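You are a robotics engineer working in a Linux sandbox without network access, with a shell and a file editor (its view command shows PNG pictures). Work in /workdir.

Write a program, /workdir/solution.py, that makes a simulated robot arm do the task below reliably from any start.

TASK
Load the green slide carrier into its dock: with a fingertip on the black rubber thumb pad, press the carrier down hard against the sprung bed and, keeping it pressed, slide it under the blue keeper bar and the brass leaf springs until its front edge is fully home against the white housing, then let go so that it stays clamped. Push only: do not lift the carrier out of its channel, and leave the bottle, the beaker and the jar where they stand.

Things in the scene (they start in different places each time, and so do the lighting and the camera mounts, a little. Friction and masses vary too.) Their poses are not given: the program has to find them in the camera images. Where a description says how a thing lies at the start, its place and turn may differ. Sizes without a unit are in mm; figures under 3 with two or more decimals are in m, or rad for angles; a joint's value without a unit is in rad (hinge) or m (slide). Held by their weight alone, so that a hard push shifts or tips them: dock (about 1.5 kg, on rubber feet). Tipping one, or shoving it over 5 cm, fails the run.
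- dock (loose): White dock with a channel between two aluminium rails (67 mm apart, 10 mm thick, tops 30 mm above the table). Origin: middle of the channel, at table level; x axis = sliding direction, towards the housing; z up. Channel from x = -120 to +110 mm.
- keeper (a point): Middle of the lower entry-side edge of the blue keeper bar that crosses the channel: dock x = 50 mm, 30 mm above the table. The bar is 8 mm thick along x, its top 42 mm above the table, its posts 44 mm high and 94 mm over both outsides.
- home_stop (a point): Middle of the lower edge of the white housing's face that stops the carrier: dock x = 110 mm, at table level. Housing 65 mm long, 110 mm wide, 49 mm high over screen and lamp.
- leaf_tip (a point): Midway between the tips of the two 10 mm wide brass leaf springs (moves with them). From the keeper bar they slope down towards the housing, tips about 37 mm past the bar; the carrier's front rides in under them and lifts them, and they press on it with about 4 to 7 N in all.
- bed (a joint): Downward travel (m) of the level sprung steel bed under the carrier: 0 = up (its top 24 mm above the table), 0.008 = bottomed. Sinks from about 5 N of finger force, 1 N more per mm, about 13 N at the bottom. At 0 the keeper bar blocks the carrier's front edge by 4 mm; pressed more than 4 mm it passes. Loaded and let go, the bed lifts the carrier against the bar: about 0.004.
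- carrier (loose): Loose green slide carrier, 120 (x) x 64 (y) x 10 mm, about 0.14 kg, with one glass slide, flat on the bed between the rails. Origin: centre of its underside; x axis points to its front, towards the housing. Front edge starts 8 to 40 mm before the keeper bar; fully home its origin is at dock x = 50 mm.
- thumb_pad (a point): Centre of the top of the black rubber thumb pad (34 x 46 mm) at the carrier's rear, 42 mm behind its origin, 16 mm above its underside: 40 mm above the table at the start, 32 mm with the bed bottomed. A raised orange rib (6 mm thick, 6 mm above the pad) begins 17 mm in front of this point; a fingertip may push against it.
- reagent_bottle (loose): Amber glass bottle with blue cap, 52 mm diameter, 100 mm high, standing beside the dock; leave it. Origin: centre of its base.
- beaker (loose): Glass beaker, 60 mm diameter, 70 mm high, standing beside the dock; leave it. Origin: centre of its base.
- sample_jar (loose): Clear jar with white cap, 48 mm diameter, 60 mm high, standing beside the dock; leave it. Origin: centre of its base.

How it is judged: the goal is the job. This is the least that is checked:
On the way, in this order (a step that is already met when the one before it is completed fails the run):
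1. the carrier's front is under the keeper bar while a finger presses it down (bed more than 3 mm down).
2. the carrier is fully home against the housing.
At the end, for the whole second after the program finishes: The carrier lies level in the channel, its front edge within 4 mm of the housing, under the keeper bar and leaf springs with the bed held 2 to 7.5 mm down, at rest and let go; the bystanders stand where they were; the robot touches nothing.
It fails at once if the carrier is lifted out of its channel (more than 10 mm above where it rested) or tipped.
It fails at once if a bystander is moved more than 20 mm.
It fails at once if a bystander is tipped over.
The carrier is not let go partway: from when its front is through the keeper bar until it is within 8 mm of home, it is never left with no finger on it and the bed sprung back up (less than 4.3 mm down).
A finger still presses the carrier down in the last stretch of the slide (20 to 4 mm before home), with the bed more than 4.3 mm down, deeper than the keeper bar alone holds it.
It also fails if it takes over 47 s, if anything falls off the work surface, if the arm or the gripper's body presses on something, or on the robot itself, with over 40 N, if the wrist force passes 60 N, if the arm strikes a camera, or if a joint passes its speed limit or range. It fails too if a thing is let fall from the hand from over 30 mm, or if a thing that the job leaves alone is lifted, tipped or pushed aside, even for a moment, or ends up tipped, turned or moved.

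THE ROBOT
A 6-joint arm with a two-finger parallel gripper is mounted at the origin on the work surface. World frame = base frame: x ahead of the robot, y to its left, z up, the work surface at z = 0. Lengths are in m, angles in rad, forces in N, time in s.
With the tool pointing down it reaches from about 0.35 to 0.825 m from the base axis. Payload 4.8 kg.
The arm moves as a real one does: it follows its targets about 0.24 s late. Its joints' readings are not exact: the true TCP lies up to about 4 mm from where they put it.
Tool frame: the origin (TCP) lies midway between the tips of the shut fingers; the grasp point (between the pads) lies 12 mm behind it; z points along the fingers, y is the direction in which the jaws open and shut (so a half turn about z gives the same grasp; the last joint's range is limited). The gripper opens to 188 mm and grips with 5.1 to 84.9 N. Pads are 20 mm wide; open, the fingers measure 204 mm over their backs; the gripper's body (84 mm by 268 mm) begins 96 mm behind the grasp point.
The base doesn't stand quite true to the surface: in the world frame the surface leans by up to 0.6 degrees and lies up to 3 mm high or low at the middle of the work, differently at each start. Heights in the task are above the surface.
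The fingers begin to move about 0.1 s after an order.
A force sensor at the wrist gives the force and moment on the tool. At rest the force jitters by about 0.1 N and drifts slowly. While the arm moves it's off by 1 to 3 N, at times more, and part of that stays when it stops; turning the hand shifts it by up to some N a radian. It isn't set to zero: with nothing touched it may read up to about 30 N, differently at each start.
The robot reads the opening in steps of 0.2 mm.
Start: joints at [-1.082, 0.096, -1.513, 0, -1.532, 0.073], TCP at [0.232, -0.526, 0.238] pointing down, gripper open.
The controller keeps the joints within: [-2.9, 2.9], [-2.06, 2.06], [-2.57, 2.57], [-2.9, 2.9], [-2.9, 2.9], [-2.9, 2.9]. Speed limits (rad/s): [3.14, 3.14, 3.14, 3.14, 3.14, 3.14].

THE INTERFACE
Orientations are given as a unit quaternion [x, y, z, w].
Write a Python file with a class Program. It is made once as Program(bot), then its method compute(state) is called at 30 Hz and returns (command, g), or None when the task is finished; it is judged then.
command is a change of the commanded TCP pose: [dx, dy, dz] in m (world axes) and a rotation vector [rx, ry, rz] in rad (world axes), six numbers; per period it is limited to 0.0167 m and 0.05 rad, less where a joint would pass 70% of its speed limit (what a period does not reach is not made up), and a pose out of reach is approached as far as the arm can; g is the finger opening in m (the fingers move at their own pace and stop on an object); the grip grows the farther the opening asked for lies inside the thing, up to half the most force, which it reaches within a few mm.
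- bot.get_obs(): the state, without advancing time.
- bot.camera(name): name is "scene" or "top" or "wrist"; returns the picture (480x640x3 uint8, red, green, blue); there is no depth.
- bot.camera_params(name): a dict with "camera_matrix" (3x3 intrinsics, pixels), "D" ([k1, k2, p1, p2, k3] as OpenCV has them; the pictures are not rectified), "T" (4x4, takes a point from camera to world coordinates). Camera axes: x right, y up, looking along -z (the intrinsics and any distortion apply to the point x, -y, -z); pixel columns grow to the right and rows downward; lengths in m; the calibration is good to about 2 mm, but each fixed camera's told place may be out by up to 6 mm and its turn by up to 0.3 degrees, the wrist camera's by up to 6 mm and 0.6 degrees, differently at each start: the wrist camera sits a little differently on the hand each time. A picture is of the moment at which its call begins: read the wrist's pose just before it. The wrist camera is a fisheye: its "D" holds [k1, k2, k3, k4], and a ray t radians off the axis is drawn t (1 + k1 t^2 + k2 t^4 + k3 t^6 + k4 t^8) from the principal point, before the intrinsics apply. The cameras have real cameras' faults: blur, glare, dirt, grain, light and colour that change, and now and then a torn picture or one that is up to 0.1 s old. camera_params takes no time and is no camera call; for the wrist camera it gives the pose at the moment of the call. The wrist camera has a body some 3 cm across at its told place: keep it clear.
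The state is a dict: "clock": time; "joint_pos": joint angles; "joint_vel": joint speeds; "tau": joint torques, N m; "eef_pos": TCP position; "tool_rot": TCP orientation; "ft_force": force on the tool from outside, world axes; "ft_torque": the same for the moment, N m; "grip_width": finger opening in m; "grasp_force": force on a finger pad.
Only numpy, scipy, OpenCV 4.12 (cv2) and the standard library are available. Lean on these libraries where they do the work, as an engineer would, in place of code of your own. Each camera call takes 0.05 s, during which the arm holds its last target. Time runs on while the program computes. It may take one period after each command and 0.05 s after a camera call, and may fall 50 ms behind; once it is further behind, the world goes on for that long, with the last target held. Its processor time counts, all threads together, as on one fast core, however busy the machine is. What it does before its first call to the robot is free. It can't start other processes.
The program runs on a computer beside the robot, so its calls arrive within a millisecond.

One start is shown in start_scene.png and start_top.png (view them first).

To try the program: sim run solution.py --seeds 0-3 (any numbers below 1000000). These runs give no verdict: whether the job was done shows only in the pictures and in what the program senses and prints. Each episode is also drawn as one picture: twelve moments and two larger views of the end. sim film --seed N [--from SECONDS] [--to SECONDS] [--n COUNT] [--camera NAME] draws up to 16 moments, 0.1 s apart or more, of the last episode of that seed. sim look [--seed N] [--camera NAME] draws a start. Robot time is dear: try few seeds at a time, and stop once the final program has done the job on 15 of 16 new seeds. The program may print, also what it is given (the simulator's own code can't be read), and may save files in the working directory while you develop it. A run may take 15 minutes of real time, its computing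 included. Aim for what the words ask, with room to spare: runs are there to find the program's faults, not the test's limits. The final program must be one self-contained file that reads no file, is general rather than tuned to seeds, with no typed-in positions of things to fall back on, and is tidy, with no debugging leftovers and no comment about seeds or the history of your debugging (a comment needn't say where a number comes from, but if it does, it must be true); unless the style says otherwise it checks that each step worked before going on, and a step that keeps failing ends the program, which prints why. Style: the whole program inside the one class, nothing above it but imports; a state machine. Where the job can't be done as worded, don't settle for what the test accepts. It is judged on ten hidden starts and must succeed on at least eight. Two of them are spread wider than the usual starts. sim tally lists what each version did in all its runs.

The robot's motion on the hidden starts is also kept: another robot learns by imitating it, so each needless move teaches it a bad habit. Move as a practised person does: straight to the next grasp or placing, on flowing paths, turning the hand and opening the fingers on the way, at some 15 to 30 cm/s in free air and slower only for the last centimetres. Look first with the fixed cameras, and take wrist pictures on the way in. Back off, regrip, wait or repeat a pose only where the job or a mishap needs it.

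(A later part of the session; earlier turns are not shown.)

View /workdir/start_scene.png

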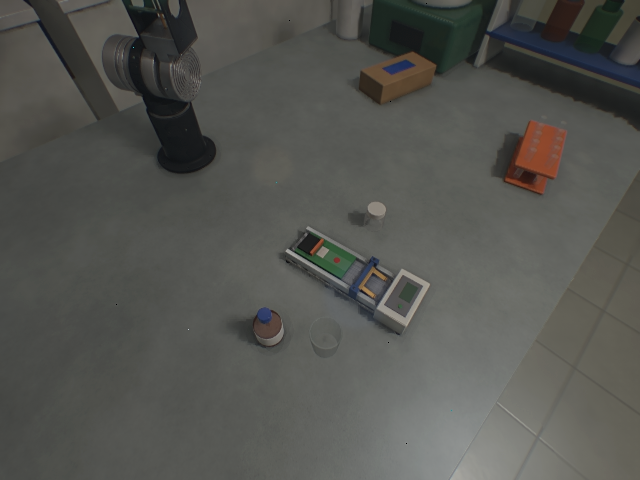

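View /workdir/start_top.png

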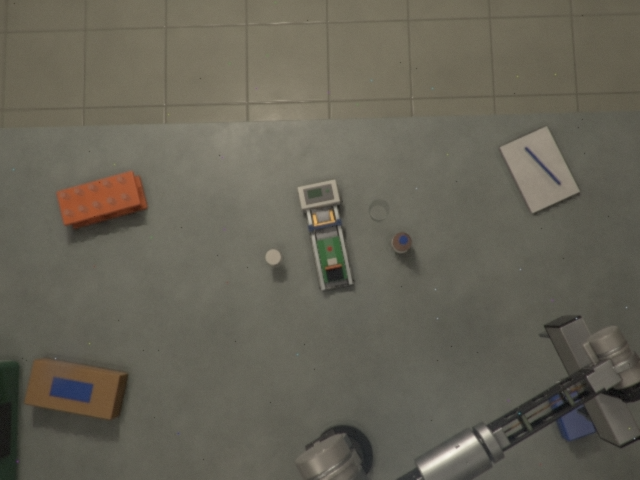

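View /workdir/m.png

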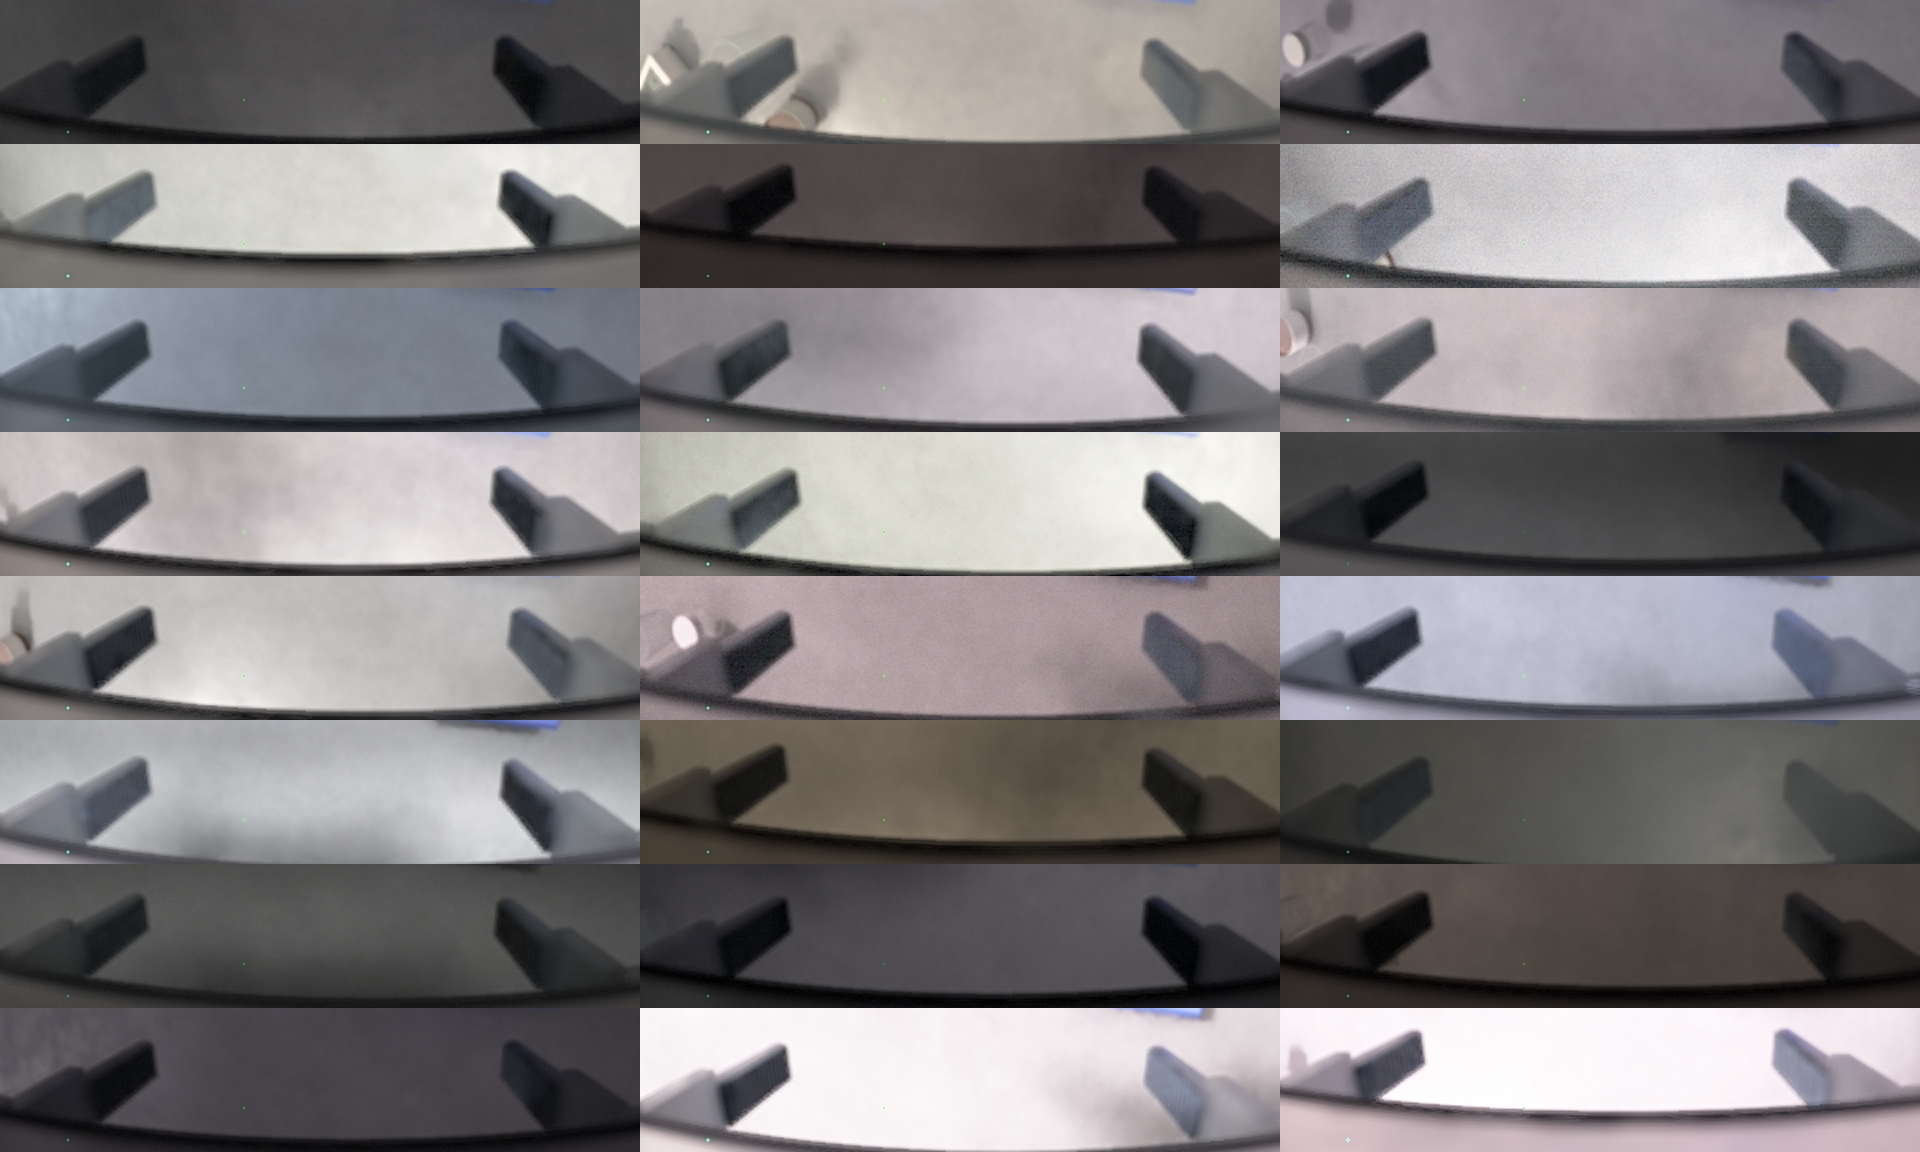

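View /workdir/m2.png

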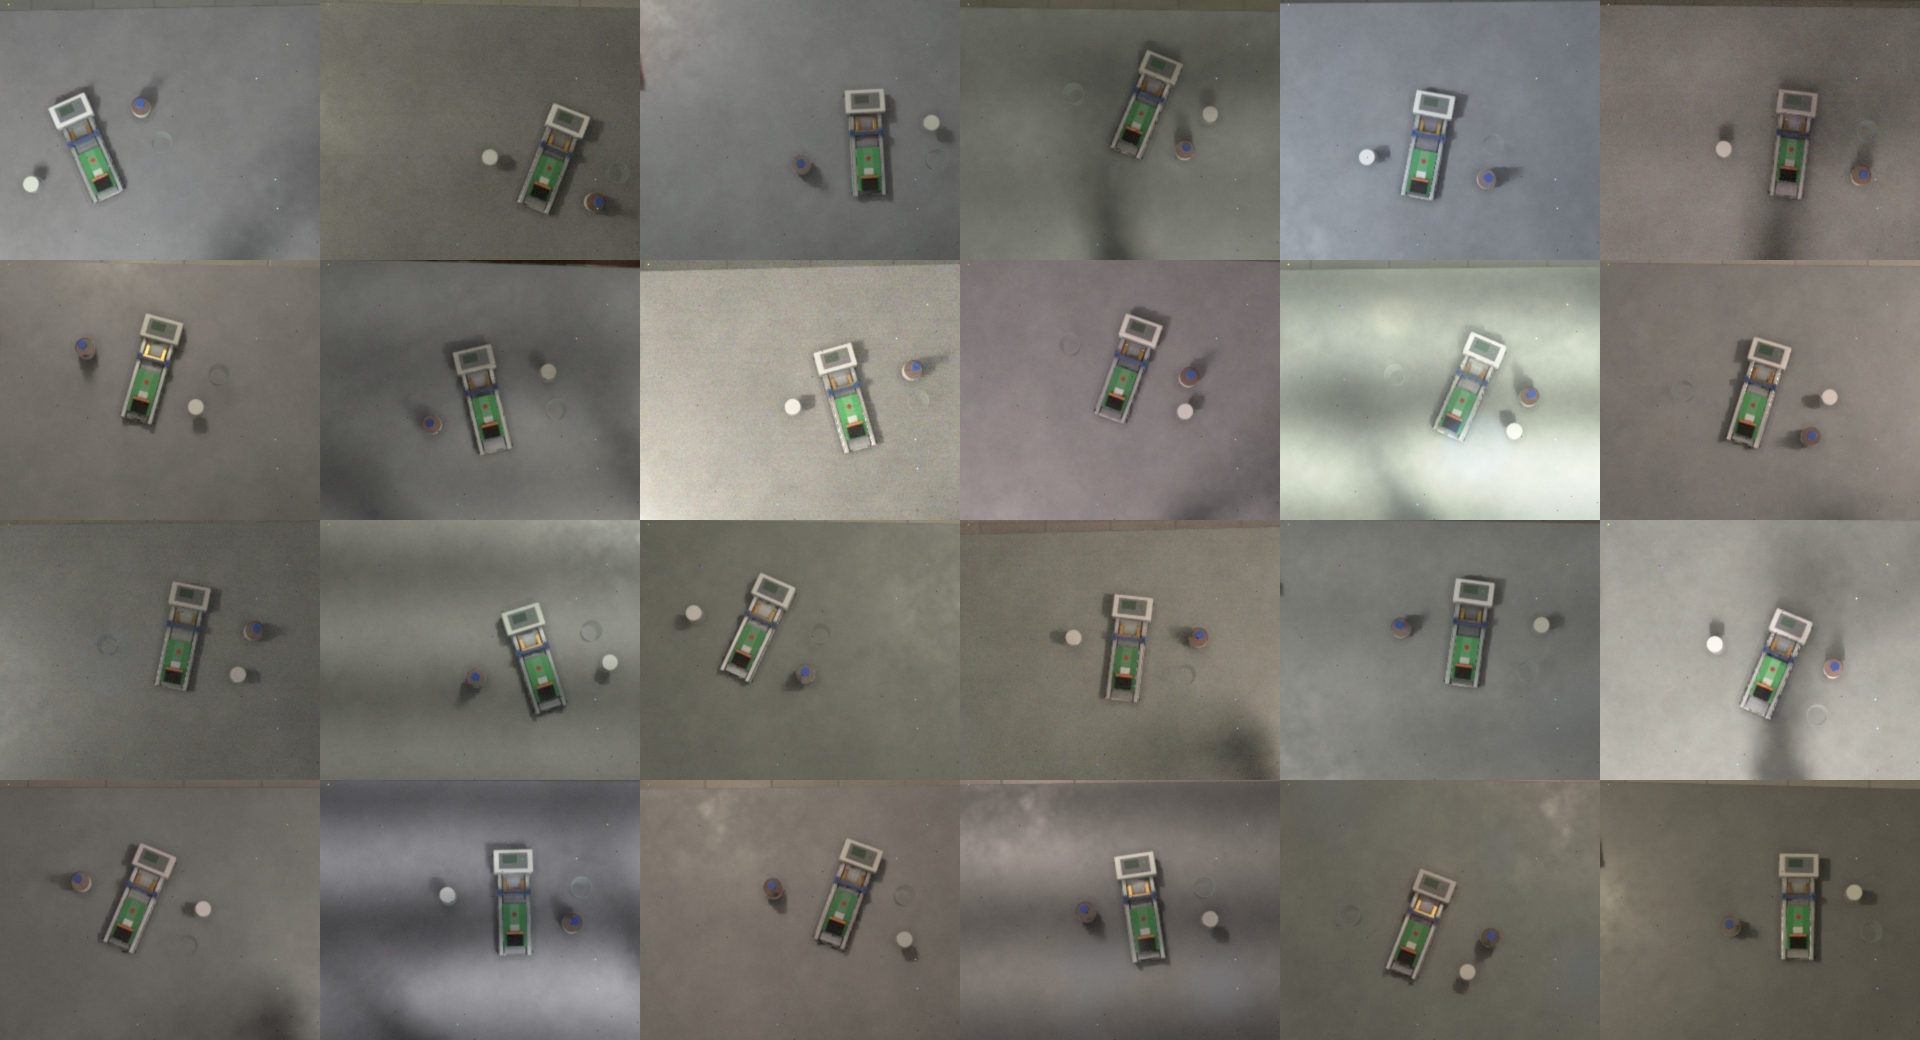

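```bash
cd /workdir; cat > v2.py <<'E'
import pickle,glob,cv2,numpy as np
np.set_printoptions(precision=4,suppress=True,linewidth=160)
from scipy.spatial.transform import Rotation as R
from scipy.optimize import least_squares
fs=sorted(glob.glob('data/p_*'))
def proj(P,cp,fish):
    T=cp['T'];q=(P-T[:3,3])@T[:3,:3]*[1,-1,-1]
    f=cv2.fisheye.projectPoints if fish else cv2.projectPoints
    return f(q.reshape(-1,1,3),np.zeros(3),np.zeros(3),cp['camera_matrix'],cp['D'])[0].reshape(-1,2)
out=[]
for f,(pad,yaw) in zip(fs,[([.41291,-.11817],-.4457),([.42704,.21529],.4259)]):
    rec,log=pickle.load(open(f,'rb'))
    t=np.array([s['clock'] for s,_ in log]);P=np.array([p for _,p in log]);E=np.array([s['eef_pos'] for s,_ in log])
    tt=np.arange(0,t[-1],.002); idx=np.clip(np.searchsorted(t,tt+1e-6),0,len(t)-1)
    from scipy.signal import lfilter
    def res(x):
        u=np.c_[[np.interp(tt-x[0],t,P[:,k]) for k in range(3)]].T-P[0]
        for tau in x[1:3]:
            a=np.exp(-.002/tau);u=lfilter([1-a],[1,-a],u,axis=0)
        y=np.c_[[np.interp(t,tt,u[:,k]) for k in range(3)]].T+P[0]+x[3:6]
        return (y-E)[30:].ravel()
    r=least_squares(res,[.05,.1,.05,0,0,0],x_scale=.01);print(r.x,np.abs(r.fun).max(),r.fun.std())
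    w=[r for r in rec if r['n']=='wrist']
    print([R.from_quat(x['o']['tool_rot']).as_euler('xyz',degrees=True) for x in (w[-1],rec[0])],np.degrees(yaw))
    for k in (4,8):
        X,Y=np.meshgrid(np.arange(-80,80,.4),np.arange(300,-50,-.4)); L=np.c_[Y.ravel(),-X.ravel(),0*X.ravel()]/1000
        W=L@R.from_euler('z',yaw).as_matrix().T+[*pad,.044]
        uv=proj(W,w[k]['cp'],1).astype(np.float32).reshape(*X.shape,2)
        im=cv2.remap(w[k]['im'],uv,None,cv2.INTER_CUBIC); out.append(np.clip(im*(130/np.median(im)),0,255).astype(np.uint8))
cv2.imwrite('m.png',np.hstack(out)[...,::-1])
# fingertips
ims=[cv2.imread(f'lk/wrist_{i}.png',0).astype(np.float32) for i in range(1,25)]
av=[]
for (x0,x1) in ((145,195),(385,435)):
    ref=ims[9][248:298,x0:x1];sh=[]
    for im in ims:
        s=cv2.matchTemplate(im[233:313,x0-15:x1+15],ref,cv2.TM_CCOEFF_NORMED);_,m,_,l=cv2.minMaxLoc(s);sh.append((l[0]-15,l[1]-15,m))
    sh=np.array(sh);print(sh.T,sh.mean(0),sh.std(0))
    A=0
    for im,s in zip(ims,sh):
        c=cv2.getRectSubPix(im,(70,70),((x0+x1)/2-.5+s[0]-sh[:,0].mean(),274.5+s[1]-sh[:,1].mean()));A=A+c/np.percentile(c,80)
    av.append(cv2.resize(A/24*220,None,fx=10,fy=10,interpolation=cv2.INTER_CUBIC))
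A=np.hstack(av)
rec,_=pickle.load(open(fs[0],'rb'));r=rec[-3];Rt=R.from_quat(r['o']['tool_rot']).as_matrix()
A=cv2.cvtColor(np.clip(A,0,255).astype(np.uint8),8)
for k,(sg,x0) in enumerate(((-1,135),(1,375))):
    for y in (.094,.102):
      for z in (0,-.012,-.024,-.036):
        for x in (-.01,0,.01):
            u=proj(np.array([[x,sg*y,z]])@Rt.T+r['o']['eef_pos'],r['cp'],1)[0]
            cv2.circle(A,(int((u[0]-x0+.5)*10+700*k),int((u[1]-240+.5)*10)),4,(0,0,255) if y<.1 else (0,255,0),-1)
cv2.imwrite('m2.png',A)
E
python3 v2.py
```

View /workdir/m.png

View /workdir/m2.png

```text
[ 0.0698  0.0641  0.0938 -0.0008 -0.0023  0.0046] 0.002205936087476712 0.0005619385484923926
[array([179.7326,  -0.209 , -25.5296]), array([-179.7524,    0.2092,  -66.176 ])] -25.53672892898079
[ 0.0831  0.1492  0.0001  0.0013 -0.0013  0.0073] 0.005788946820697083 0.0014593638843940248
[array([179.7447,  -0.4875,  24.6056]), array([-179.777 ,    0.4472,  -66.3675])] 24.402272494621762
[[ -2.       4.       0.       4.       4.       1.       0.       0.       4.       0.       6.      -1.       4.       3.      -6.       0.      -1.
    1.      -1.       1.       2.       4.       0.      -3.    ]
 [  1.       1.      -2.      -6.     -10.      -1.      -1.      -2.      -2.       0.       1.      -3.      -2.       1.      -2.       2.      -7.
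    1.      -2.      -1.      -5.      -1.       1.      -9.    ]
 [  0.9892   0.9367   0.9939   0.9791   0.9893   0.9559   0.99     0.9683   0.9857   1.       0.9859   0.9793   0.9904   0.9818   0.9874   0.9856   0.9892
    0.9584   0.9857   0.9765   0.9873   0.9919   0.989    0.9893]] [ 1.     -2.      0.9819] [2.708  3.1754 0.0138]
[[  1.       7.       8.       5.       7.      10.       5.       4.      10.       0.       8.       7.      11.       7.       1.       6.       7.
    8.       2.       7.       9.       7.       9.       1.    ]
 [  0.       2.      -3.      -6.      -9.      -1.      -2.       1.      -2.       0.       3.       0.      -2.      -1.      -2.       4.      -5.
    2.       0.      -2.      -4.      -3.       1.     -11.    ]
 [  0.9909   0.9523   0.9449   0.9895   0.9836   0.9794   0.9865   0.9904   0.9846   1.       0.9923   0.8107   0.9692   0.9533   0.9724   0.9711   0.9842
    0.9012   0.9869   0.9888   0.963    0.9446   0.9124   0.9514]] [ 6.125  -1.6667  0.9626] [3.0729 3.4601 0.0401]
scipy/optimize/_lsq/trf.py:527: RuntimeWarning: overflow encountered in dot
  cost_new = 0.5 * np.dot(f_new, f_new)
```

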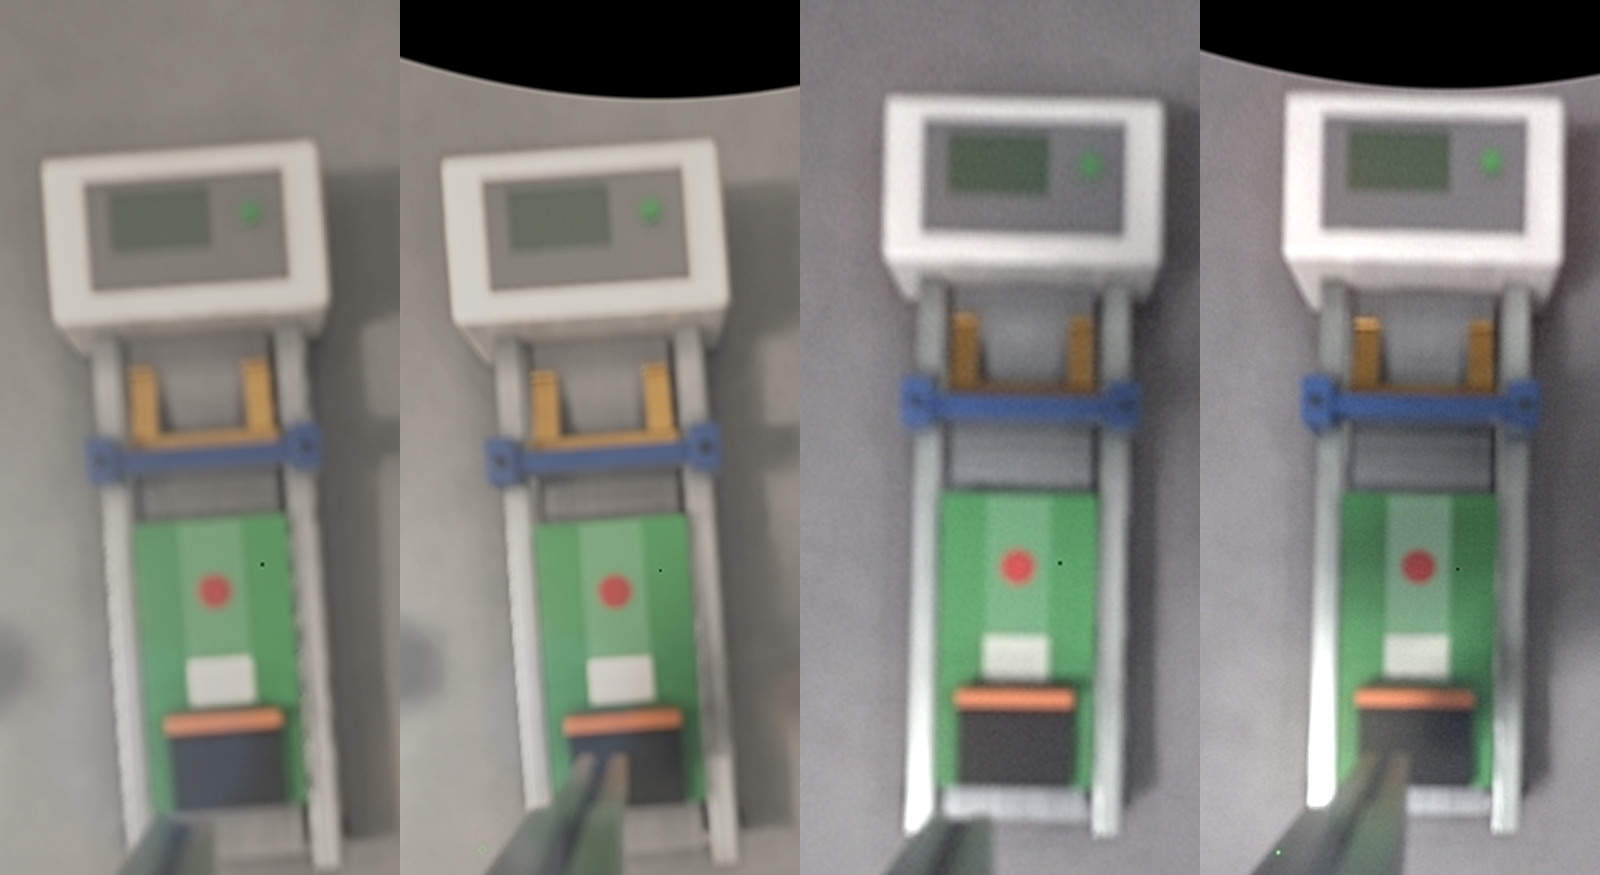

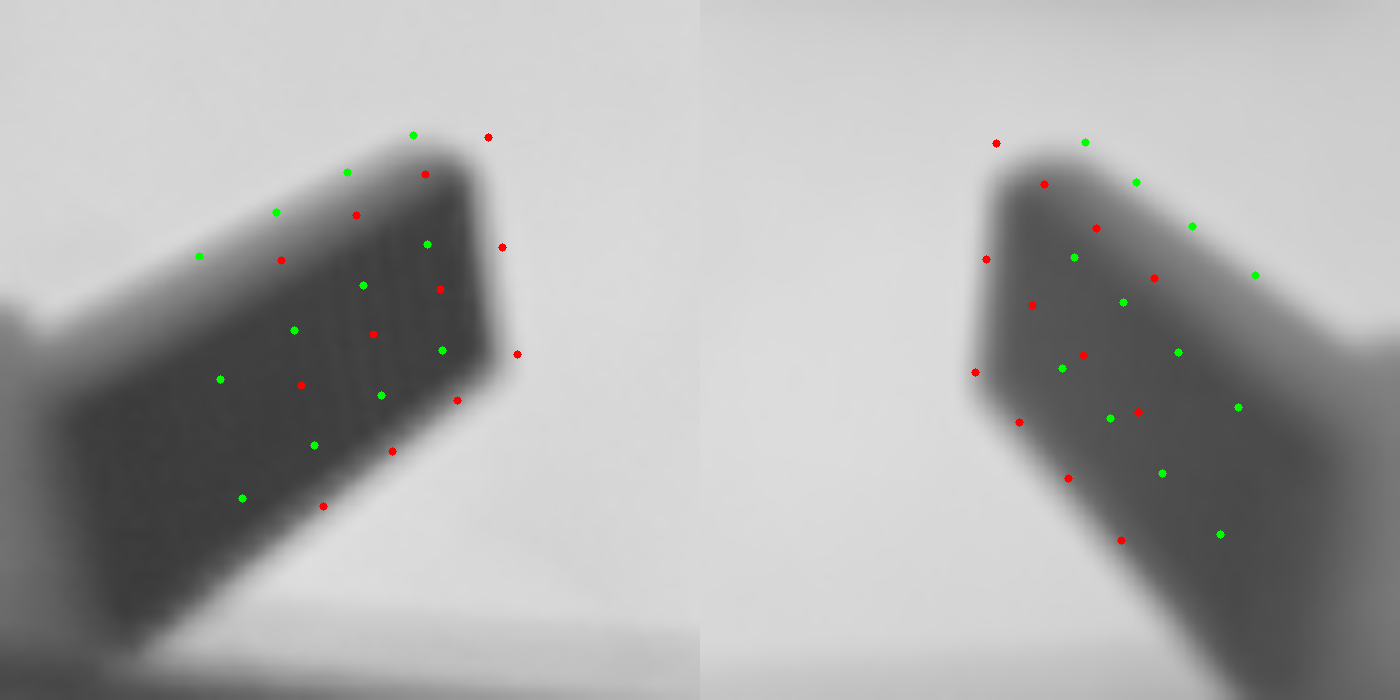

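```bash
cd /workdir; cat > solution.py <<'E'
import itertools
from collections import deque

import cv2
import numpy as np
from scipy.optimize import least_squares
from scipy.spatial.transform import Rotation


class Program:
    """Presses the slide carrier down with the shut fingertips and slides it home.

    States: survey -> approach -> press -> slide -> confirm -> release -> inspect.
    A dock pose is [x, y, z, yaw, s], s being the carrier's origin along the dock's x axis.
    """

    DT = 1 / 30
    UP = np.array([0.0, 0.0, 1.0])

    # Dock and carrier (m). Boxes are (centre, size); the rib's x counts from the carrier's origin.
    KEEPER = [((0.054, 0.0, 0.036), (0.008, 0.066, 0.012)),
              ((0.054, 0.040, 0.038), (0.017, 0.014, 0.012)),
              ((0.054, -0.040, 0.038), (0.017, 0.014, 0.012))]
    PANEL = [((0.1425, 0.0, 0.047), (0.044, 0.080, 0.0))]
    RIB = [((-0.022, 0.0, 0.0445), (0.006, 0.048, 0.003))]
    CARRIER_TOP = 0.034
    PAD_TOP = 0.040
    BED_TRAVEL = 0.008
    TOUCH_X = -0.043            # where the fingertips go, from the carrier's origin
    S_START = -0.034            # middle of the carrier's starting range
    S_HOME = 0.050
    FINGER = np.array([0.020, 0.008, 0.036])

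    # Motion (m, s)
    V_AIR, V_TOUCH, V_SLIDE, V_SEAT = 0.28, 0.025, 0.06, 0.010
    ACCEL, BRAKE = 0.6, 0.25
    LAG_DELAY, LAG_TAU = 0.08, 0.15
    PICTURE_HEIGHTS = (0.095, 0.070, 0.048, 0.030)      # fingertips over the pad
    CLEAR_HEIGHT = 0.06

    # Forces (N)
    F_TOUCH, F_PRESS, F_SEAT, F_JAM, F_ABORT = 3.5, 17.0, 5.0, 18.0, 40.0

    HOME_TOLERANCE = 0.003
    MAX_RETRIES = 2
    TIME_LIMIT = 43.0

    def __init__(self, bot):
        self.bot = bot
        self.mount_error = np.zeros(4)      # wrist camera: shift along its own axes, and roll
        self.dock = None
        self.target = None                  # commanded TCP position
        self.attitude = None                # commanded TCP orientation
        self.tare = None
        self.retries = 0
        self.state, self.ticks = self.survey, 0

    # ------------------------------------------------------------------ state machine

    def compute(self, state):
        self.sense(state)
        if self.state is not None and self.clock > self.TIME_LIMIT:
            self.stop("out of time")
        if self.state is None:
            return None
        target, attitude = self.target.copy(), self.attitude
        self.ticks += 1
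        self.state()
        if self.state is None:
            return None
        turn = (self.attitude * attitude.inv()).as_rotvec()
        opening = state["grip_width"] if self.state == self.survey else 0.0
        return np.r_[self.target - target, turn], opening

    def enter(self, state):
        self.state, self.ticks = state, 0

    def stop(self, reason):
        print(f"Stopped at {self.clock:.1f} s: {reason}.")
        self.state = None

    def sense(self, state):
        """Reads the sensors and runs a model of the arm's lag behind its target."""
        self.tcp = np.array(state["eef_pos"])
        self.raw_force = np.array(state["ft_force"])
        if self.target is None:
            self.target, self.lagged = self.tcp.copy(), self.tcp.copy()
            self.attitude = Rotation.from_quat(state["tool_rot"])
            self.offset = np.zeros(3)
            self.history = deque(maxlen=8)
            self.forces = deque(maxlen=3)
            self.clock = state["clock"]
        elapsed, self.clock = state["clock"] - self.clock, state["clock"]
        self.history.append(np.r_[self.clock, self.target])
        past = np.array(self.history).T
        when = self.clock - self.LAG_DELAY - elapsed / 2
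        delayed = np.array([np.interp(when, past[0], row) for row in past[1:]])
        self.lagged += (delayed - self.lagged) * (1 - np.exp(-elapsed / self.LAG_TAU))
        self.forces.append(self.raw_force)
        if self.tare is not None:
            force = self.dock_axes(self.dock).T @ (np.mean(self.forces, axis=0) - self.tare)
            self.resistance, self.side_force, self.pressure = -force[0], force[1], force[2]

    def survey(self):
        """Finds the dock with a fixed camera and checks the wrist camera's mount."""
        self.dock = self.search_dock("top" if self.ticks % 2 else "scene")
        if self.dock is not None:
            self.calibrate_wrist()
            self.begin_approach()
        elif self.ticks >= 8:
            self.stop("neither fixed camera shows the dock with its carrier")

    def begin_approach(self):
        self.origin, self.start_attitude = self.target + self.offset, self.attitude
        self.aim = self.dock.copy()
        self.progress = self.speed = 0.0
        self.fixes, self.free_forces = [], []
        self.heights = list(self.PICTURE_HEIGHTS)
        self.enter(self.approach)

    def approach(self):
        """Swings in over the bystanders and down to the pad, refining the aim on the way."""
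        height = self.tcp[2] - self.touch_point(self.dock)[2]
        above_pad = np.linalg.norm((self.tcp - self.touch_point(self.dock))[:2]) < 0.03
        arrived = self.progress >= 1.0
        if above_pad and self.heights and height < self.heights[0]:
            self.heights.pop(0)
            self.refine_dock()
        elif arrived and not self.heights and len(self.fixes) < 2:
            self.refine_dock()
        if above_pad and height < 0.08:
            self.free_forces.append(self.raw_force)

        self.aim += 0.25 * (self.dock - self.aim)
        self.offset += 0.12 * (self.tcp - self.lagged - self.offset)
        points, lengths = self.approach_path()
        left = (1 - self.progress) * lengths[-1]
        self.speed = min(self.V_AIR, self.speed + self.ACCEL * self.DT,
                         np.sqrt(self.V_TOUCH ** 2 + self.BRAKE * left), self.V_TOUCH + 2.2 * left)
        self.progress = min(1.0, self.progress + self.speed * self.DT / lengths[-1])
        point = [np.interp(self.progress * lengths[-1], lengths, axis) for axis in points.T]
        self.target = point - self.offset

        facing = Rotation.from_euler("xz", [np.pi, self.aim[3]])
        share = min(1.0, self.progress / 0.8)
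        turn = (facing * self.start_attitude.inv()).as_rotvec() * share ** 2 * (3 - 2 * share)
        self.attitude = Rotation.from_rotvec(turn) * self.start_attitude

        if self.progress >= 1.0 and len(self.fixes) >= 2 and len(self.free_forces) >= 5:
            self.tare = np.median(self.free_forces, axis=0)
            self.contact_z = None
            self.enter(self.press)
        elif self.ticks > 240:
            self.stop("the wrist camera does not confirm where the thumb pad is")

    def approach_path(self):
        """A Bezier curve that ends in a vertical drop to just above the pad, and its arc length."""
        end = self.touch_point(self.aim) + 0.012 * self.UP
        over = np.r_[end[:2], self.origin[2]]
        middle = (self.origin + over) / 2
        if np.linalg.norm(over - self.origin) > 0.1:        # a long swing keeps clear of the base
            middle[:2] *= max(1.0, 0.45 / np.linalg.norm(middle[:2]))
        foot = end + min(0.03, (over[2] - end[2]) / 2) * self.UP
        u = np.linspace(0, 1, 60)[:, None]
        curve = ((1 - u) ** 3 * self.origin + 3 * u * (1 - u) ** 2 * middle
                 + 3 * u ** 2 * (1 - u) * over + u ** 3 * foot)
        points = np.vstack([curve, end])
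        return points, np.r_[0, np.cumsum(np.linalg.norm(np.diff(points, axis=0), axis=1))]

    def press(self):
        """Lowers onto the pad and presses until the bed has bottomed."""
        if self.contact_z is None and self.pressure > self.F_TOUCH:
            self.contact_z = self.tcp[2]
        self.target[2] -= np.clip(0.002 * (self.F_PRESS - self.pressure), -0.01, self.V_TOUCH) * self.DT
        if self.pressure > self.F_PRESS - 1.0 and self.ticks > 75:
            self.begin_slide()
        elif self.ticks > 200:
            self.stop("press")

    def begin_slide(self):
        self.speed = 0.0
        self.slide_start = self.tcp.copy()
        self.drag = deque(maxlen=12)
        self.enter(self.slide)

    def slide(self):
        along, across, _ = self.dock_axes(self.dock).T
        left = self.S_HOME - self.dock[4] - (self.tcp - self.slide_start) @ along
        coming = (self.target - self.lagged) @ along
        self.speed = min(self.V_SLIDE, self.speed + 0.2 * self.DT,
                         self.V_SEAT + 3.0 * max(0.0, left - coming - 0.004))
        self.target += along * self.speed * self.DT
        self.target[2] -= np.clip(0.0005 * (self.F_PRESS - self.pressure), -0.01, 0.01) * self.DT
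        if left > 0.004:
            self.drag.append(self.resistance)
        if self.resistance > self.F_JAM or left < -0.015 or (left < 0.004 and self.resistance > np.median(self.drag) + self.F_SEAT):
            print("left", left)
            self.enter(self.confirm)

    def confirm(self):
        if self.ticks == 10:
            self.dock[4] = self.S_HOME
            print(self.fit_dock(self.take_picture("wrist"), self.dock - [0, 0, 0, 0, 0], 0.012, sunk=0.008), self.dock)
            self.enter(self.release)

    def release(self):
        self.target[2] += min(0.15, 0.01 * self.ticks) * self.DT
        if self.ticks > 25:
            self.enter(self.inspect)

    def inspect(self):
        if self.ticks == 10:
            print(self.fit_dock(self.take_picture("wrist"), self.dock, 0.012, sunk=0.004))
            self.state = None

    # ------------------------------------------------------------------ geometry

    @staticmethod
    def dock_axes(dock):
        c, s = np.cos(dock[3]), np.sin(dock[3])
        return np.array([[c, -s, 0.0], [s, c, 0.0], [0.0, 0.0, 1.0]])

    def to_world(self, dock, points):
        return np.asarray(points) @ self.dock_axes(dock).T + dock[:3]

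    def touch_point(self, dock):
        return self.to_world(dock, [dock[4] + self.TOUCH_X, 0.0, self.PAD_TOP])

    @staticmethod
    def corners(centre, size):
        return np.array(list(itertools.product((-0.5, 0.5), repeat=3))) * size + centre

    # ------------------------------------------------------------------ vision

    def take_picture(self, name):
        state, params = self.bot.get_obs(), self.bot.camera_params(name)
        image = cv2.medianBlur(self.bot.camera(name), 3)
        return {"image": image, "state": state, "fisheye": name == "wrist",
                "balance": 1 / np.maximum(np.median(image[40:260:8, 120:520:8], axis=(0, 1)), 1),
                "K": np.array(params["camera_matrix"], float),
                "D": np.array(params["D"], float), "T": np.array(params["T"], float)}

    def project(self, view, points, mount_error=None):
        """World points to pixels."""
        local = (np.reshape(points, (-1, 3)) - view["T"][:3, 3]) @ view["T"][:3, :3] * [1, -1, -1]
        local = np.ascontiguousarray(local).reshape(-1, 1, 3)
        if view["fisheye"]:
            error = self.mount_error if mount_error is None else mount_error
            pixels, _ = cv2.fisheye.projectPoints(local, error[3] * self.UP, error[:3].copy(),
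                                                  view["K"], view["D"])
        else:
            pixels, _ = cv2.projectPoints(local, np.zeros(3), np.zeros(3), view["K"], view["D"])
        return pixels.reshape(-1, 2)

    @staticmethod
    def colour(view, name, window=np.s_[:, :]):
        """How strongly each pixel shows a colour, with the table taken as neutral grey."""
        r, g, b = cv2.split((view["image"][window] * view["balance"]).astype(np.float32))
        total = r + g + b + 0.3
        if name == "dark":
            return -np.log(total)
        excess = {"green": g - np.maximum(r, b), "blue": b - r, "orange": r - np.maximum(g, b)}[name]
        return np.maximum(excess / total, 0)

    def match(self, view, colour, solids, border, reach):
        """Looks for the outline of convex solids of one colour near where they should appear.

        Returns the shift in pixels and the correlation. border and reach are in pixels.
        """
        outlines = [self.project(view, solid) for solid in solids]
        low = np.floor(np.min(outlines, axis=(0, 1))).astype(int) - border
        high = np.ceil(np.max(outlines, axis=(0, 1))).astype(int) + border + 1
        first = np.maximum(low - reach, 0)
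        last = np.minimum(high + reach, view["image"].shape[1::-1])
        if np.any(last - first < high - low + 2):
            return np.zeros(2), 0.0
        fine = np.zeros(4 * (high - low)[::-1], np.uint8)
        for outline in outlines:
            hull = cv2.convexHull(np.round(4 * (outline - low) + 1.5).astype(np.int32))
            cv2.fillConvexPoly(fine, hull, 255)
        shape = cv2.resize(fine, None, fx=0.25, fy=0.25, interpolation=cv2.INTER_AREA)
        disc = cv2.getStructuringElement(cv2.MORPH_ELLIPSE, (2 * border + 1,) * 2)
        mask = cv2.dilate((shape > 127).astype(np.uint8), disc).astype(np.float32)
        template = cv2.GaussianBlur(shape.astype(np.float32) / 255, (0, 0), 0.8)
        patch = self.colour(view, colour, np.s_[first[1]:last[1], first[0]:last[0]])

        # Correlation under the mask; the floor on the variance keeps blank patches from scoring.
        count = mask.sum()
        template = (template - (template * mask).sum() / count) * mask
        mean = cv2.matchTemplate(patch, mask, cv2.TM_CCORR) / count
        variance = cv2.matchTemplate(patch ** 2, mask, cv2.TM_CCORR) / count - mean ** 2
        scores = cv2.matchTemplate(patch, template, cv2.TM_CCORR) / np.sqrt(
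            (np.maximum(variance, 0) + 1e-4) * count * (template ** 2).sum())
        _, score, _, (col, row) = cv2.minMaxLoc(scores)
        if not (0 < col < scores.shape[1] - 1 and 0 < row < scores.shape[0] - 1):
            return np.zeros(2), 0.0
        peak = [(a - c) / (2 * (a - 2 * b + c) - 1e-9)
                for a, b, c in (scores[row, col - 1:col + 2], scores[row - 1:row + 2, col])]
        return first + [col, row] + np.array(peak) - low, score

    def fit_dock(self, view, guess, reach, sunk=0.0):
        """Fits the dock pose to the keeper bar, the housing's panel and the carrier's rib.

        Returns (pose, score), or (None, 0) unless all three are seen where a dock would have them.
        """
        parts = (("blue", self.KEEPER, 0), ("dark", self.PANEL, 0), ("orange", self.RIB, 1))

        def place(dock, points, on_carrier):
            return self.to_world(dock, points + on_carrier * np.array([dock[4], 0.0, -sunk]))

        def marks(dock):
            return self.project(view, [place(dock, boxes[0][0], moves) for _, boxes, moves in parts])

        scale = view["K"][0, 0] / np.linalg.norm(view["T"][:3, 3] - guess[:3])      # pixels per metre
        border = max(2, round(0.006 * scale))
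        found = [self.match(view, colour, [place(guess, self.corners(*box), moves) for box in boxes],
                            border, int(reach * scale) + 2) for colour, boxes, moves in parts]
        score = min(score for _, score in found)
        if score < 0.5:
            return None, 0.0
        seen = marks(guess) + [shift for shift, _ in found]

        def residuals(dock):
            return np.r_[(marks(dock) - seen).ravel() / 0.7, (dock[2] - guess[2]) / 0.005]

        fit = least_squares(residuals, guess, method="lm", x_scale=0.01, ftol=1e-4, xtol=1e-5)
        return (fit.x, score) if fit.cost < 8 else (None, 0.0)

    def search_dock(self, name):
        """Tries every carrier-sized green patch within reach, facing each of its four ways."""
        view = self.take_picture(name)
        green = (cv2.blur(self.colour(view, "green"), (3, 3)) > 0.035).astype(np.uint8)
        green = cv2.morphologyEx(green, cv2.MORPH_CLOSE, np.ones((5, 5), np.uint8))
        best, best_score = None, 0.0
        for contour in cv2.findContours(green, cv2.RETR_EXTERNAL, cv2.CHAIN_APPROX_SIMPLE)[0]:
            if cv2.contourArea(contour) < 100:
                continue
            flat = cv2.undistortPoints(contour.astype(float), view["K"], view["D"]).reshape(-1, 2)
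            rays = np.c_[flat, np.ones(len(flat))] * [1, -1, -1] @ view["T"][:3, :3].T
            eye = view["T"][:3, 3]
            outline = eye + rays * ((self.CARRIER_TOP - eye[2]) / rays[:, 2:])
            centre, size, angle = cv2.minAreaRect(outline[:, :2].astype(np.float32))
            if not (0.04 < min(size) and max(size) < 0.15 and 0.25 < np.hypot(*centre) < 0.9):
                continue
            for quarter in range(4):
                yaw = (np.radians(angle + 90 * quarter) + np.pi) % (2 * np.pi) - np.pi
                dock = np.array([*centre, 0.0, yaw, self.S_START])
                dock[:3] = self.to_world(dock, [size[quarter % 2] / 2 - 0.060 - self.S_START, 0, 0])
                for reach in (0.035, 0.010):
                    dock, score = self.fit_dock(view, dock, reach)
                    if dock is None:
                        break
                if score > best_score:
                    best, best_score = dock, score
        return best

    def calibrate_wrist(self):
        """Measures the wrist camera's mounting error on the open fingertips; two pictures must agree."""
        earlier = []
        for _ in range(5):
            view = self.take_picture("wrist")
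            state = view["state"]
            hand = Rotation.from_quat(state["tool_rot"])
            half = (state["grip_width"] + self.FINGER[1]) / 2
            fingers = [hand.apply(self.corners((0, side * half, -self.FINGER[2] / 2), self.FINGER))
                       + state["eef_pos"] for side in (-1, 1)]
            found = [self.match(view, "dark", [finger], 5, 16) for finger in fingers]
            if min(score for _, score in found) < 0.4:
                continue
            centres = np.mean(fingers, axis=1)
            seen = self.project(view, centres) + [shift for shift, _ in found]
            error = least_squares(
                lambda e: np.r_[(self.project(view, centres, e) - seen).ravel(),
                                e / [0.005, 0.005, 0.003, 0.006]], np.zeros(4), method="lm").x
            if np.abs(error[:3]).max() < 0.012:
                if any(np.linalg.norm((error - other)[:3]) < 0.0015 for other in earlier):
                    self.mount_error = error
                    return
                earlier.append(error)
        print("Fingertips not found in the wrist picture; using the camera's told mount.")

    def refine_dock(self):
        """Takes a wrist picture and sets the dock pose to the median of the recent fits."""
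        view = self.take_picture("wrist")
        fix, _ = self.fit_dock(view, self.dock, 0.025)
        if fix is not None:
            self.fixes.append(fix)
            self.dock = np.median(self.fixes[-3:], axis=0)
E
cat > off.py <<'E'
import pickle,glob,cv2,numpy as np,time
np.set_printoptions(precision=4,suppress=True,linewidth=160)
from solution import Program
class B:
    def get_obs(s): return s.r['o']
    def camera_params(s,n): return s.r['cp']
    def camera(s,n): return s.r['im']
fs=sorted(glob.glob('data/p_*'))
om=Program.match
def m(s,*a):
    r=om(s,*a); s.ms.append(round(r[1],2)); return r
Program.match=m
for f,seed in zip(fs,(2,1)):
    rec,log=pickle.load(open(f,'rb')); b=B(); p=Program(b); p.ms=[]
    for r in rec[1::-1]:
        b.r=r;t=time.time(); d=p.search_dock(r['n']);print(r['n'],d,time.time()-t,p.ms);p.ms=[]
    b.r=dict(rec[-3]);b.r['im']=cv2.imread(f'lk/wrist_{seed}.png')[...,::-1].copy();b.r['o']=dict(b.r['o'],grip_width=.188)
    p.calibrate_wrist();print(p.mount_error,p.ms)
    for r in rec[2:-2]:
        b.r=r;p.ms=[];t=time.time();x,sc=p.fit_dock(p.take_picture('wrist'),d,.025);print(r['o']['eef_pos'],x,None if x is None else p.touch_point(x),p.ms,round(time.time()-t,3))
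w=dict(b.r,o=dict(b.r['o'],grip_width=.188));E=[]
for s in range(1,25):
    p=Program(b);p.ms=[];b.r=dict(w,im=cv2.imread(f'lk/wrist_{s}.png')[...,::-1].copy());p.calibrate_wrist();e=p.mount_error*1000;ms=p.ms[:2];p.ms=[];E.append(e)
    b.r=dict(rec[0],im=cv2.imread(f'lk/top_{s}.png')[...,::-1].copy());d=p.search_dock('top');print(s,e.round(1),ms,d,p.ms)
print(np.mean(E,0),np.std(E,0))
E
python3 off.py
```

```text
scene [ 0.4721 -0.1495  0.0034 -0.3669 -0.028 ] 0.03176712989807129 [0.0, 0.47, 0.0, 0.16, 0.23, 0.68, 0.43, 0.39, 0.0, 0.8, 0.93, 0.7, 0.79, 0.93, 0.7]
top [ 0.4791 -0.1493  0.0007 -0.376  -0.0333] 0.018267154693603516 [0.27, 0.48, 0.0, 0.21, 0.19, 0.0, 0.0, 0.44, 0.24, 0.81, 0.93, 0.71, 0.81, 0.94, 0.71]
[ 0.0016  0.0047 -0.0007  0.0023] [0.72, 0.68, 0.72, 0.68]
[ 0.3313 -0.3057  0.1935] [ 0.4707 -0.156   0.0014 -0.3503 -0.0303] [ 0.4018 -0.1309  0.0414] [0.74, 0.93, 0.57] 0.005
[ 0.3667 -0.2247  0.1766] [ 0.4717 -0.1538  0.0013 -0.3567 -0.0302] [ 0.4031 -0.1282  0.0413] [0.85, 0.94, 0.85] 0.005
[ 0.3933 -0.1627  0.1643] [ 0.4724 -0.1522  0.0014 -0.3593 -0.0301] [ 0.4039 -0.1265  0.0414] [0.86, 0.93, 0.88] 0.005
[ 0.4074 -0.1303  0.1573] [ 0.4723 -0.152   0.0017 -0.3606 -0.0301] [ 0.4039 -0.1263  0.0417] [0.86, 0.93, 0.89] 0.005
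[ 0.4116 -0.1206  0.1539] [ 0.4726 -0.1511  0.0016 -0.3687 -0.0301] [ 0.4044 -0.1248  0.0416] [0.87, 0.93, 0.88] 0.005
[ 0.4118 -0.1203  0.1426] [ 0.4727 -0.1512  0.0011 -0.3707 -0.0303] [ 0.4044 -0.1246  0.0411] [0.87, 0.94, 0.9] 0.005
[ 0.4119 -0.1205  0.1199] [ 0.4727 -0.1513  0.0012 -0.3691 -0.0303] [ 0.4043 -0.1248  0.0412] [0.87, 0.94, 0.89] 0.006
[ 0.4117 -0.1204  0.0859] [ 0.4728 -0.1512  0.0009 -0.3672 -0.0303] [ 0.4045 -0.1249  0.0409] [0.88, 0.93, 0.9] 0.006
[ 0.4117 -0.1204  0.0689] [ 0.4731 -0.1511  0.001  -0.3692 -0.0302] [ 0.4048 -0.1247  0.041 ] [0.87, 0.93, 0.92] 0.006
scene [ 0.5127  0.2346 -0.0004  0.4096 -0.0407] 0.019032955169677734 [0.77, 0.93, 0.85, 0.79, 0.93, 0.85, 0.49, 0.41, 0.38, 0.41, 0.27, 0.38, 0.42, 0.27, 0.0]
top [ 0.5047  0.2502  0.0001  0.4015 -0.0431] 0.018047332763671875 [0.93, 0.93, 0.68, 0.93, 0.93, 0.66, 0.0, 0.0, 0.21, 0.14, 0.0, 0.0, 0.34, 0.0, 0.36]
[-0.0029  0.0043 -0.0036  0.0026] [0.71, 0.71, 0.71, 0.71]
[ 0.3437 -0.1244  0.1955] [ 0.5097  0.2415 -0.0009  0.4242 -0.0422] [0.4321 0.2064 0.0391] [0.91, 0.86, 0.9] 0.004
[0.3747 0.021  0.1776] [ 0.5101  0.2424  0.0004  0.4182 -0.0421] [0.4324 0.2079 0.0404] [0.92, 0.9, 0.84] 0.005
[0.4035 0.133  0.1658] [ 0.5104  0.2427  0.0004  0.4189 -0.0409] [0.4337 0.2085 0.0404] [0.95, 0.9, 0.84] 0.005
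[0.4208 0.1946 0.1591] [ 0.5106  0.2424 -0.      0.4141 -0.0409] [0.4338 0.2087 0.04  ] [0.93, 0.91, 0.86] 0.005
[0.4276 0.2133 0.1567] [ 0.5106  0.2423 -0.0005  0.4098 -0.0408] [0.4337 0.2089 0.0395] [0.92, 0.91, 0.86] 0.005
[0.4292 0.2148 0.1473] [ 0.5106  0.2422 -0.0011  0.4089 -0.041 ] [0.4336 0.2088 0.0389] [0.93, 0.92, 0.88] 0.005
[0.428  0.2141 0.1231] [ 0.5107  0.2421 -0.001   0.4115 -0.041 ] [0.4337 0.2085 0.039 ] [0.92, 0.92, 0.82] 0.005
[0.4277 0.214  0.0888] [ 0.5108  0.2425 -0.0008  0.4089 -0.041 ] [0.4337 0.2091 0.0392] [0.9, 0.9, 0.87] 0.006
[0.4278 0.2138 0.0718] None None [0.9, 0.0, 0.9] 0.005
1 [-2.9  4.3 -3.6  2.6] [0.71, 0.71] [ 0.5047  0.2502  0.0001  0.4015 -0.0431] [0.93, 0.93, 0.68, 0.93, 0.93, 0.66, 0.0, 0.0, 0.21, 0.14, 0.0, 0.0, 0.34, 0.0, 0.36]
2 [ 1.6  4.7 -0.7  2.2] [0.72, 0.68] [ 0.4649 -0.1314  0.0004 -0.4053 -0.0328] [0.0, 0.48, 0.0, 0.2, 0.18, 0.0, 0.0, 0.43, 0.24, 0.81, 0.94, 0.7, 0.84, 0.93, 0.7]
Fingertips not found in the wrist picture; using the camera's told mount.
3 [0. 0. 0. 0.] [0.73, 0.63] [ 0.5098 -0.1293  0.0005  0.0243 -0.0493] [0.89, 0.92, 0.7, 0.88, 0.93, 0.7, 0.0, 0.51, 0.16, 0.13, 0.28, 0.34, 0.25, 0.0, 0.0]
4 [ 0.  -0.9  0.5 -2.1] [0.78, 0.66] [ 0.621  -0.0016  0.0002 -0.4138 -0.0323] [0.26, 0.15, 0.0, 0.12, 0.44, 0.0, 0.0, 0.52, 0.21, 0.88, 0.93, 0.67, 0.9, 0.93, 0.7]
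5 [ 1.3 -3.6 -1.2  1.7] [0.7, 0.73] [ 0.5071  0.1011  0.0007 -0.1983 -0.0507] [0.34, 0.0, 0.0, 0.22, 0.24, 0.37, 0.0, 0.22, 0.19, 0.87, 0.93, 0.69, 0.84, 0.94, 0.68]
Fingertips not found in the wrist picture; using the camera's told mount.
6 [0. 0. 0. 0.] [0.77, 0.0] [ 0.5087 -0.0259  0.0008 -0.1469 -0.0221] [0.28, 0.0, 0.21, 0.15, 0.43, 0.37, 0.24, 0.0, 0.21, 0.8, 0.95, 0.67, 0.81, 0.94, 0.68]
7 [ 3.3  4.8 -9.  15.4] [0.76, 0.71] [ 0.608   0.09    0.001  -0.2764 -0.0432] [0.21, 0.61, 0.0, 0.13, 0.28, 0.0, 0.0, 0.0, 0.0, 0.68, 0.92, 0.66, 0.66, 0.91, 0.66]
Fingertips not found in the wrist picture; using the camera's told mount.
8 [0. 0. 0. 0.] [0.0, 0.0] [ 0.522   0.0427  0.0008  0.2137 -0.0255] [0.86, 0.89, 0.63, 0.84, 0.89, 0.63, 0.0, 0.66, 0.21, 0.09, 0.35, 0.0, 0.31, 0.0, 0.0]
9 [  8.2   5.  -10.7  24. ] [0.73, 0.71] [ 0.524  -0.0789  0.0002  0.2548 -0.0288] [0.82, 0.91, 0.66, 0.86, 0.91, 0.66, 0.0, 0.27, 0.21, 0.23, 0.32, 0.33, 0.36, 0.0, 0.0]
10 [-3.4  4.3 -0.9  0.8] [0.73, 0.75] [ 0.6104  0.048   0.0004 -0.3683 -0.0372] [0.0, 0.0, 0.0, 0.15, 0.0, 0.0, 0.0, 0.35, 0.0, 0.89, 0.92, 0.61, 0.9, 0.92, 0.61]
Fingertips not found in the wrist picture; using the camera's told mount.
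11 [0. 0. 0. 0.] [0.74, 0.0] [ 0.5588 -0.008  -0.     -0.4424 -0.0448] [0.32, 0.29, 0.0, 0.21, 0.0, 0.0, 0.0, 0.0, 0.16, 0.84, 0.93, 0.71, 0.88, 0.95, 0.72]
Fingertips not found in the wrist picture; using the camera's told mount.
12 [0. 0. 0. 0.] [0.0, 0.69] [ 0.5426  0.0741  0.0005 -0.3034 -0.0426] [0.26, 0.33, 0.0, 0.13, 0.22, 0.36, 0.0, 0.45, 0.0, 0.86, 0.94, 0.68, 0.86, 0.93, 0.68]
13 [ 3.2  1.5 -4.5 -0.2] [0.73, 0.72] [ 0.5873  0.003   0.0003 -0.2221 -0.0506] [0.26, 0.18, 0.0, 0.24, 0.33, 0.35, 0.0, 0.35, 0.2, 0.84, 0.9, 0.69, 0.87, 0.9, 0.69]
Fingertips not found in the wrist picture; using the camera's told mount.
14 [0. 0. 0. 0.] [0.0, 0.72] [ 0.5217 -0.1045  0.0013  0.2857 -0.0315] [0.81, 0.9, 0.69, 0.79, 0.9, 0.69, 0.0, 0.0, 0.0, 0.25, 0.08, 0.0, 0.31, 0.0, 0.0]
15 [-5.7  1.9 -5.1 -1.2] [0.69, 0.65] [ 0.6161  0.1927  0.0007 -0.4468 -0.0339] [0.0, 0.0, 0.36, 0.22, 0.0, 0.0, 0.0, 0.0, 0.0, 0.81, 0.94, 0.68, 0.81, 0.93, 0.67]
16 [-0.2  5.7 -4.   5.2] [0.75, 0.68] [ 0.5539  0.0414  0.0003 -0.1397 -0.0322] [0.0, 0.31, 0.0, 0.0, 0.0, 0.37, 0.0, 0.34, 0.23, 0.85, 0.91, 0.67, 0.88, 0.92, 0.66]
17 [-0.9 -1.2 -5.3  4.4] [0.73, 0.68] [ 0.596  -0.0178  0.0008 -0.1594 -0.0471] [0.23, 0.0, 0.0, 0.23, 0.34, 0.38, 0.0, 0.34, 0.23, 0.86, 0.94, 0.64, 0.85, 0.93, 0.66]
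18 [ 0.3  4.2 -3.7  0.2] [0.75, 0.6] [ 0.5111  0.0301  0.0008 -0.4297 -0.0217] [0.29, 0.35, 0.36, 0.19, 0.0, 0.0, 0.0, 0.15, 0.23, 0.81, 0.93, 0.67, 0.79, 0.93, 0.67]
19 [-2.9  2.6 -2.   5.5] [0.69, 0.69] [ 0.5846  0.1309  0.0006 -0.4141 -0.0418] [0.0, 0.0, 0.37, 0.15, 0.24, 0.0, 0.0, 0.33, 0.22, 0.83, 0.92, 0.67, 0.84, 0.93, 0.69]
20 [  4.6   5.1 -10.6  17.4] [0.72, 0.68] [ 0.5684 -0.0375  0.0006  0.0007 -0.0386] [0.0, 0.51, 0.23, 0.2, 0.0, 0.34, 0.28, 0.56, 0.21, 0.83, 0.93, 0.66, 0.81, 0.93, 0.69]
Fingertips not found in the wrist picture; using the camera's told mount.
21 [0. 0. 0. 0.] [0.69, 0.69] [ 0.5924 -0.0649  0.0006 -0.3735 -0.0339] [0.3, 0.55, 0.0, 0.16, 0.0, 0.0, 0.0, 0.31, 0.0, 0.87, 0.91, 0.69, 0.87, 0.92, 0.68]
Fingertips not found in the wrist picture; using the camera's told mount.
22 [0. 0. 0. 0.] [0.71, 0.67] [ 0.5561 -0.0053  0.0013  0.1214 -0.0378] [0.75, 0.94, 0.67, 0.75, 0.93, 0.67, 0.0, 0.58, 0.2, 0.2, 0.07, 0.36, 0.0, 0.44, 0.0]
Fingertips not found in the wrist picture; using the camera's told mount.
23 [0. 0. 0. 0.] [0.0, 0.6] [ 0.5106  0.1274  0.0005 -0.3911 -0.0316] [0.35, 0.0, 0.0, 0.23, 0.28, 0.0, 0.0, 0.3, 0.0, 0.71, 0.92, 0.61, 0.72, 0.92, 0.63]
24 [-4.6 -4.2 -2.2 -2.6] [0.68, 0.71] [ 0.5572 -0.0487  0.0003 -0.0395 -0.0356] [0.21, 0.49, 0.23, 0.25, 0.37, 0.36, 0.0, 0.3, 0.24, 0.88, 0.88, 0.68, 0.91, 0.88, 0.67]
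[ 0.0771  1.4253 -2.6267  3.0488] [2.8683 2.738  3.3634 6.4387]
```

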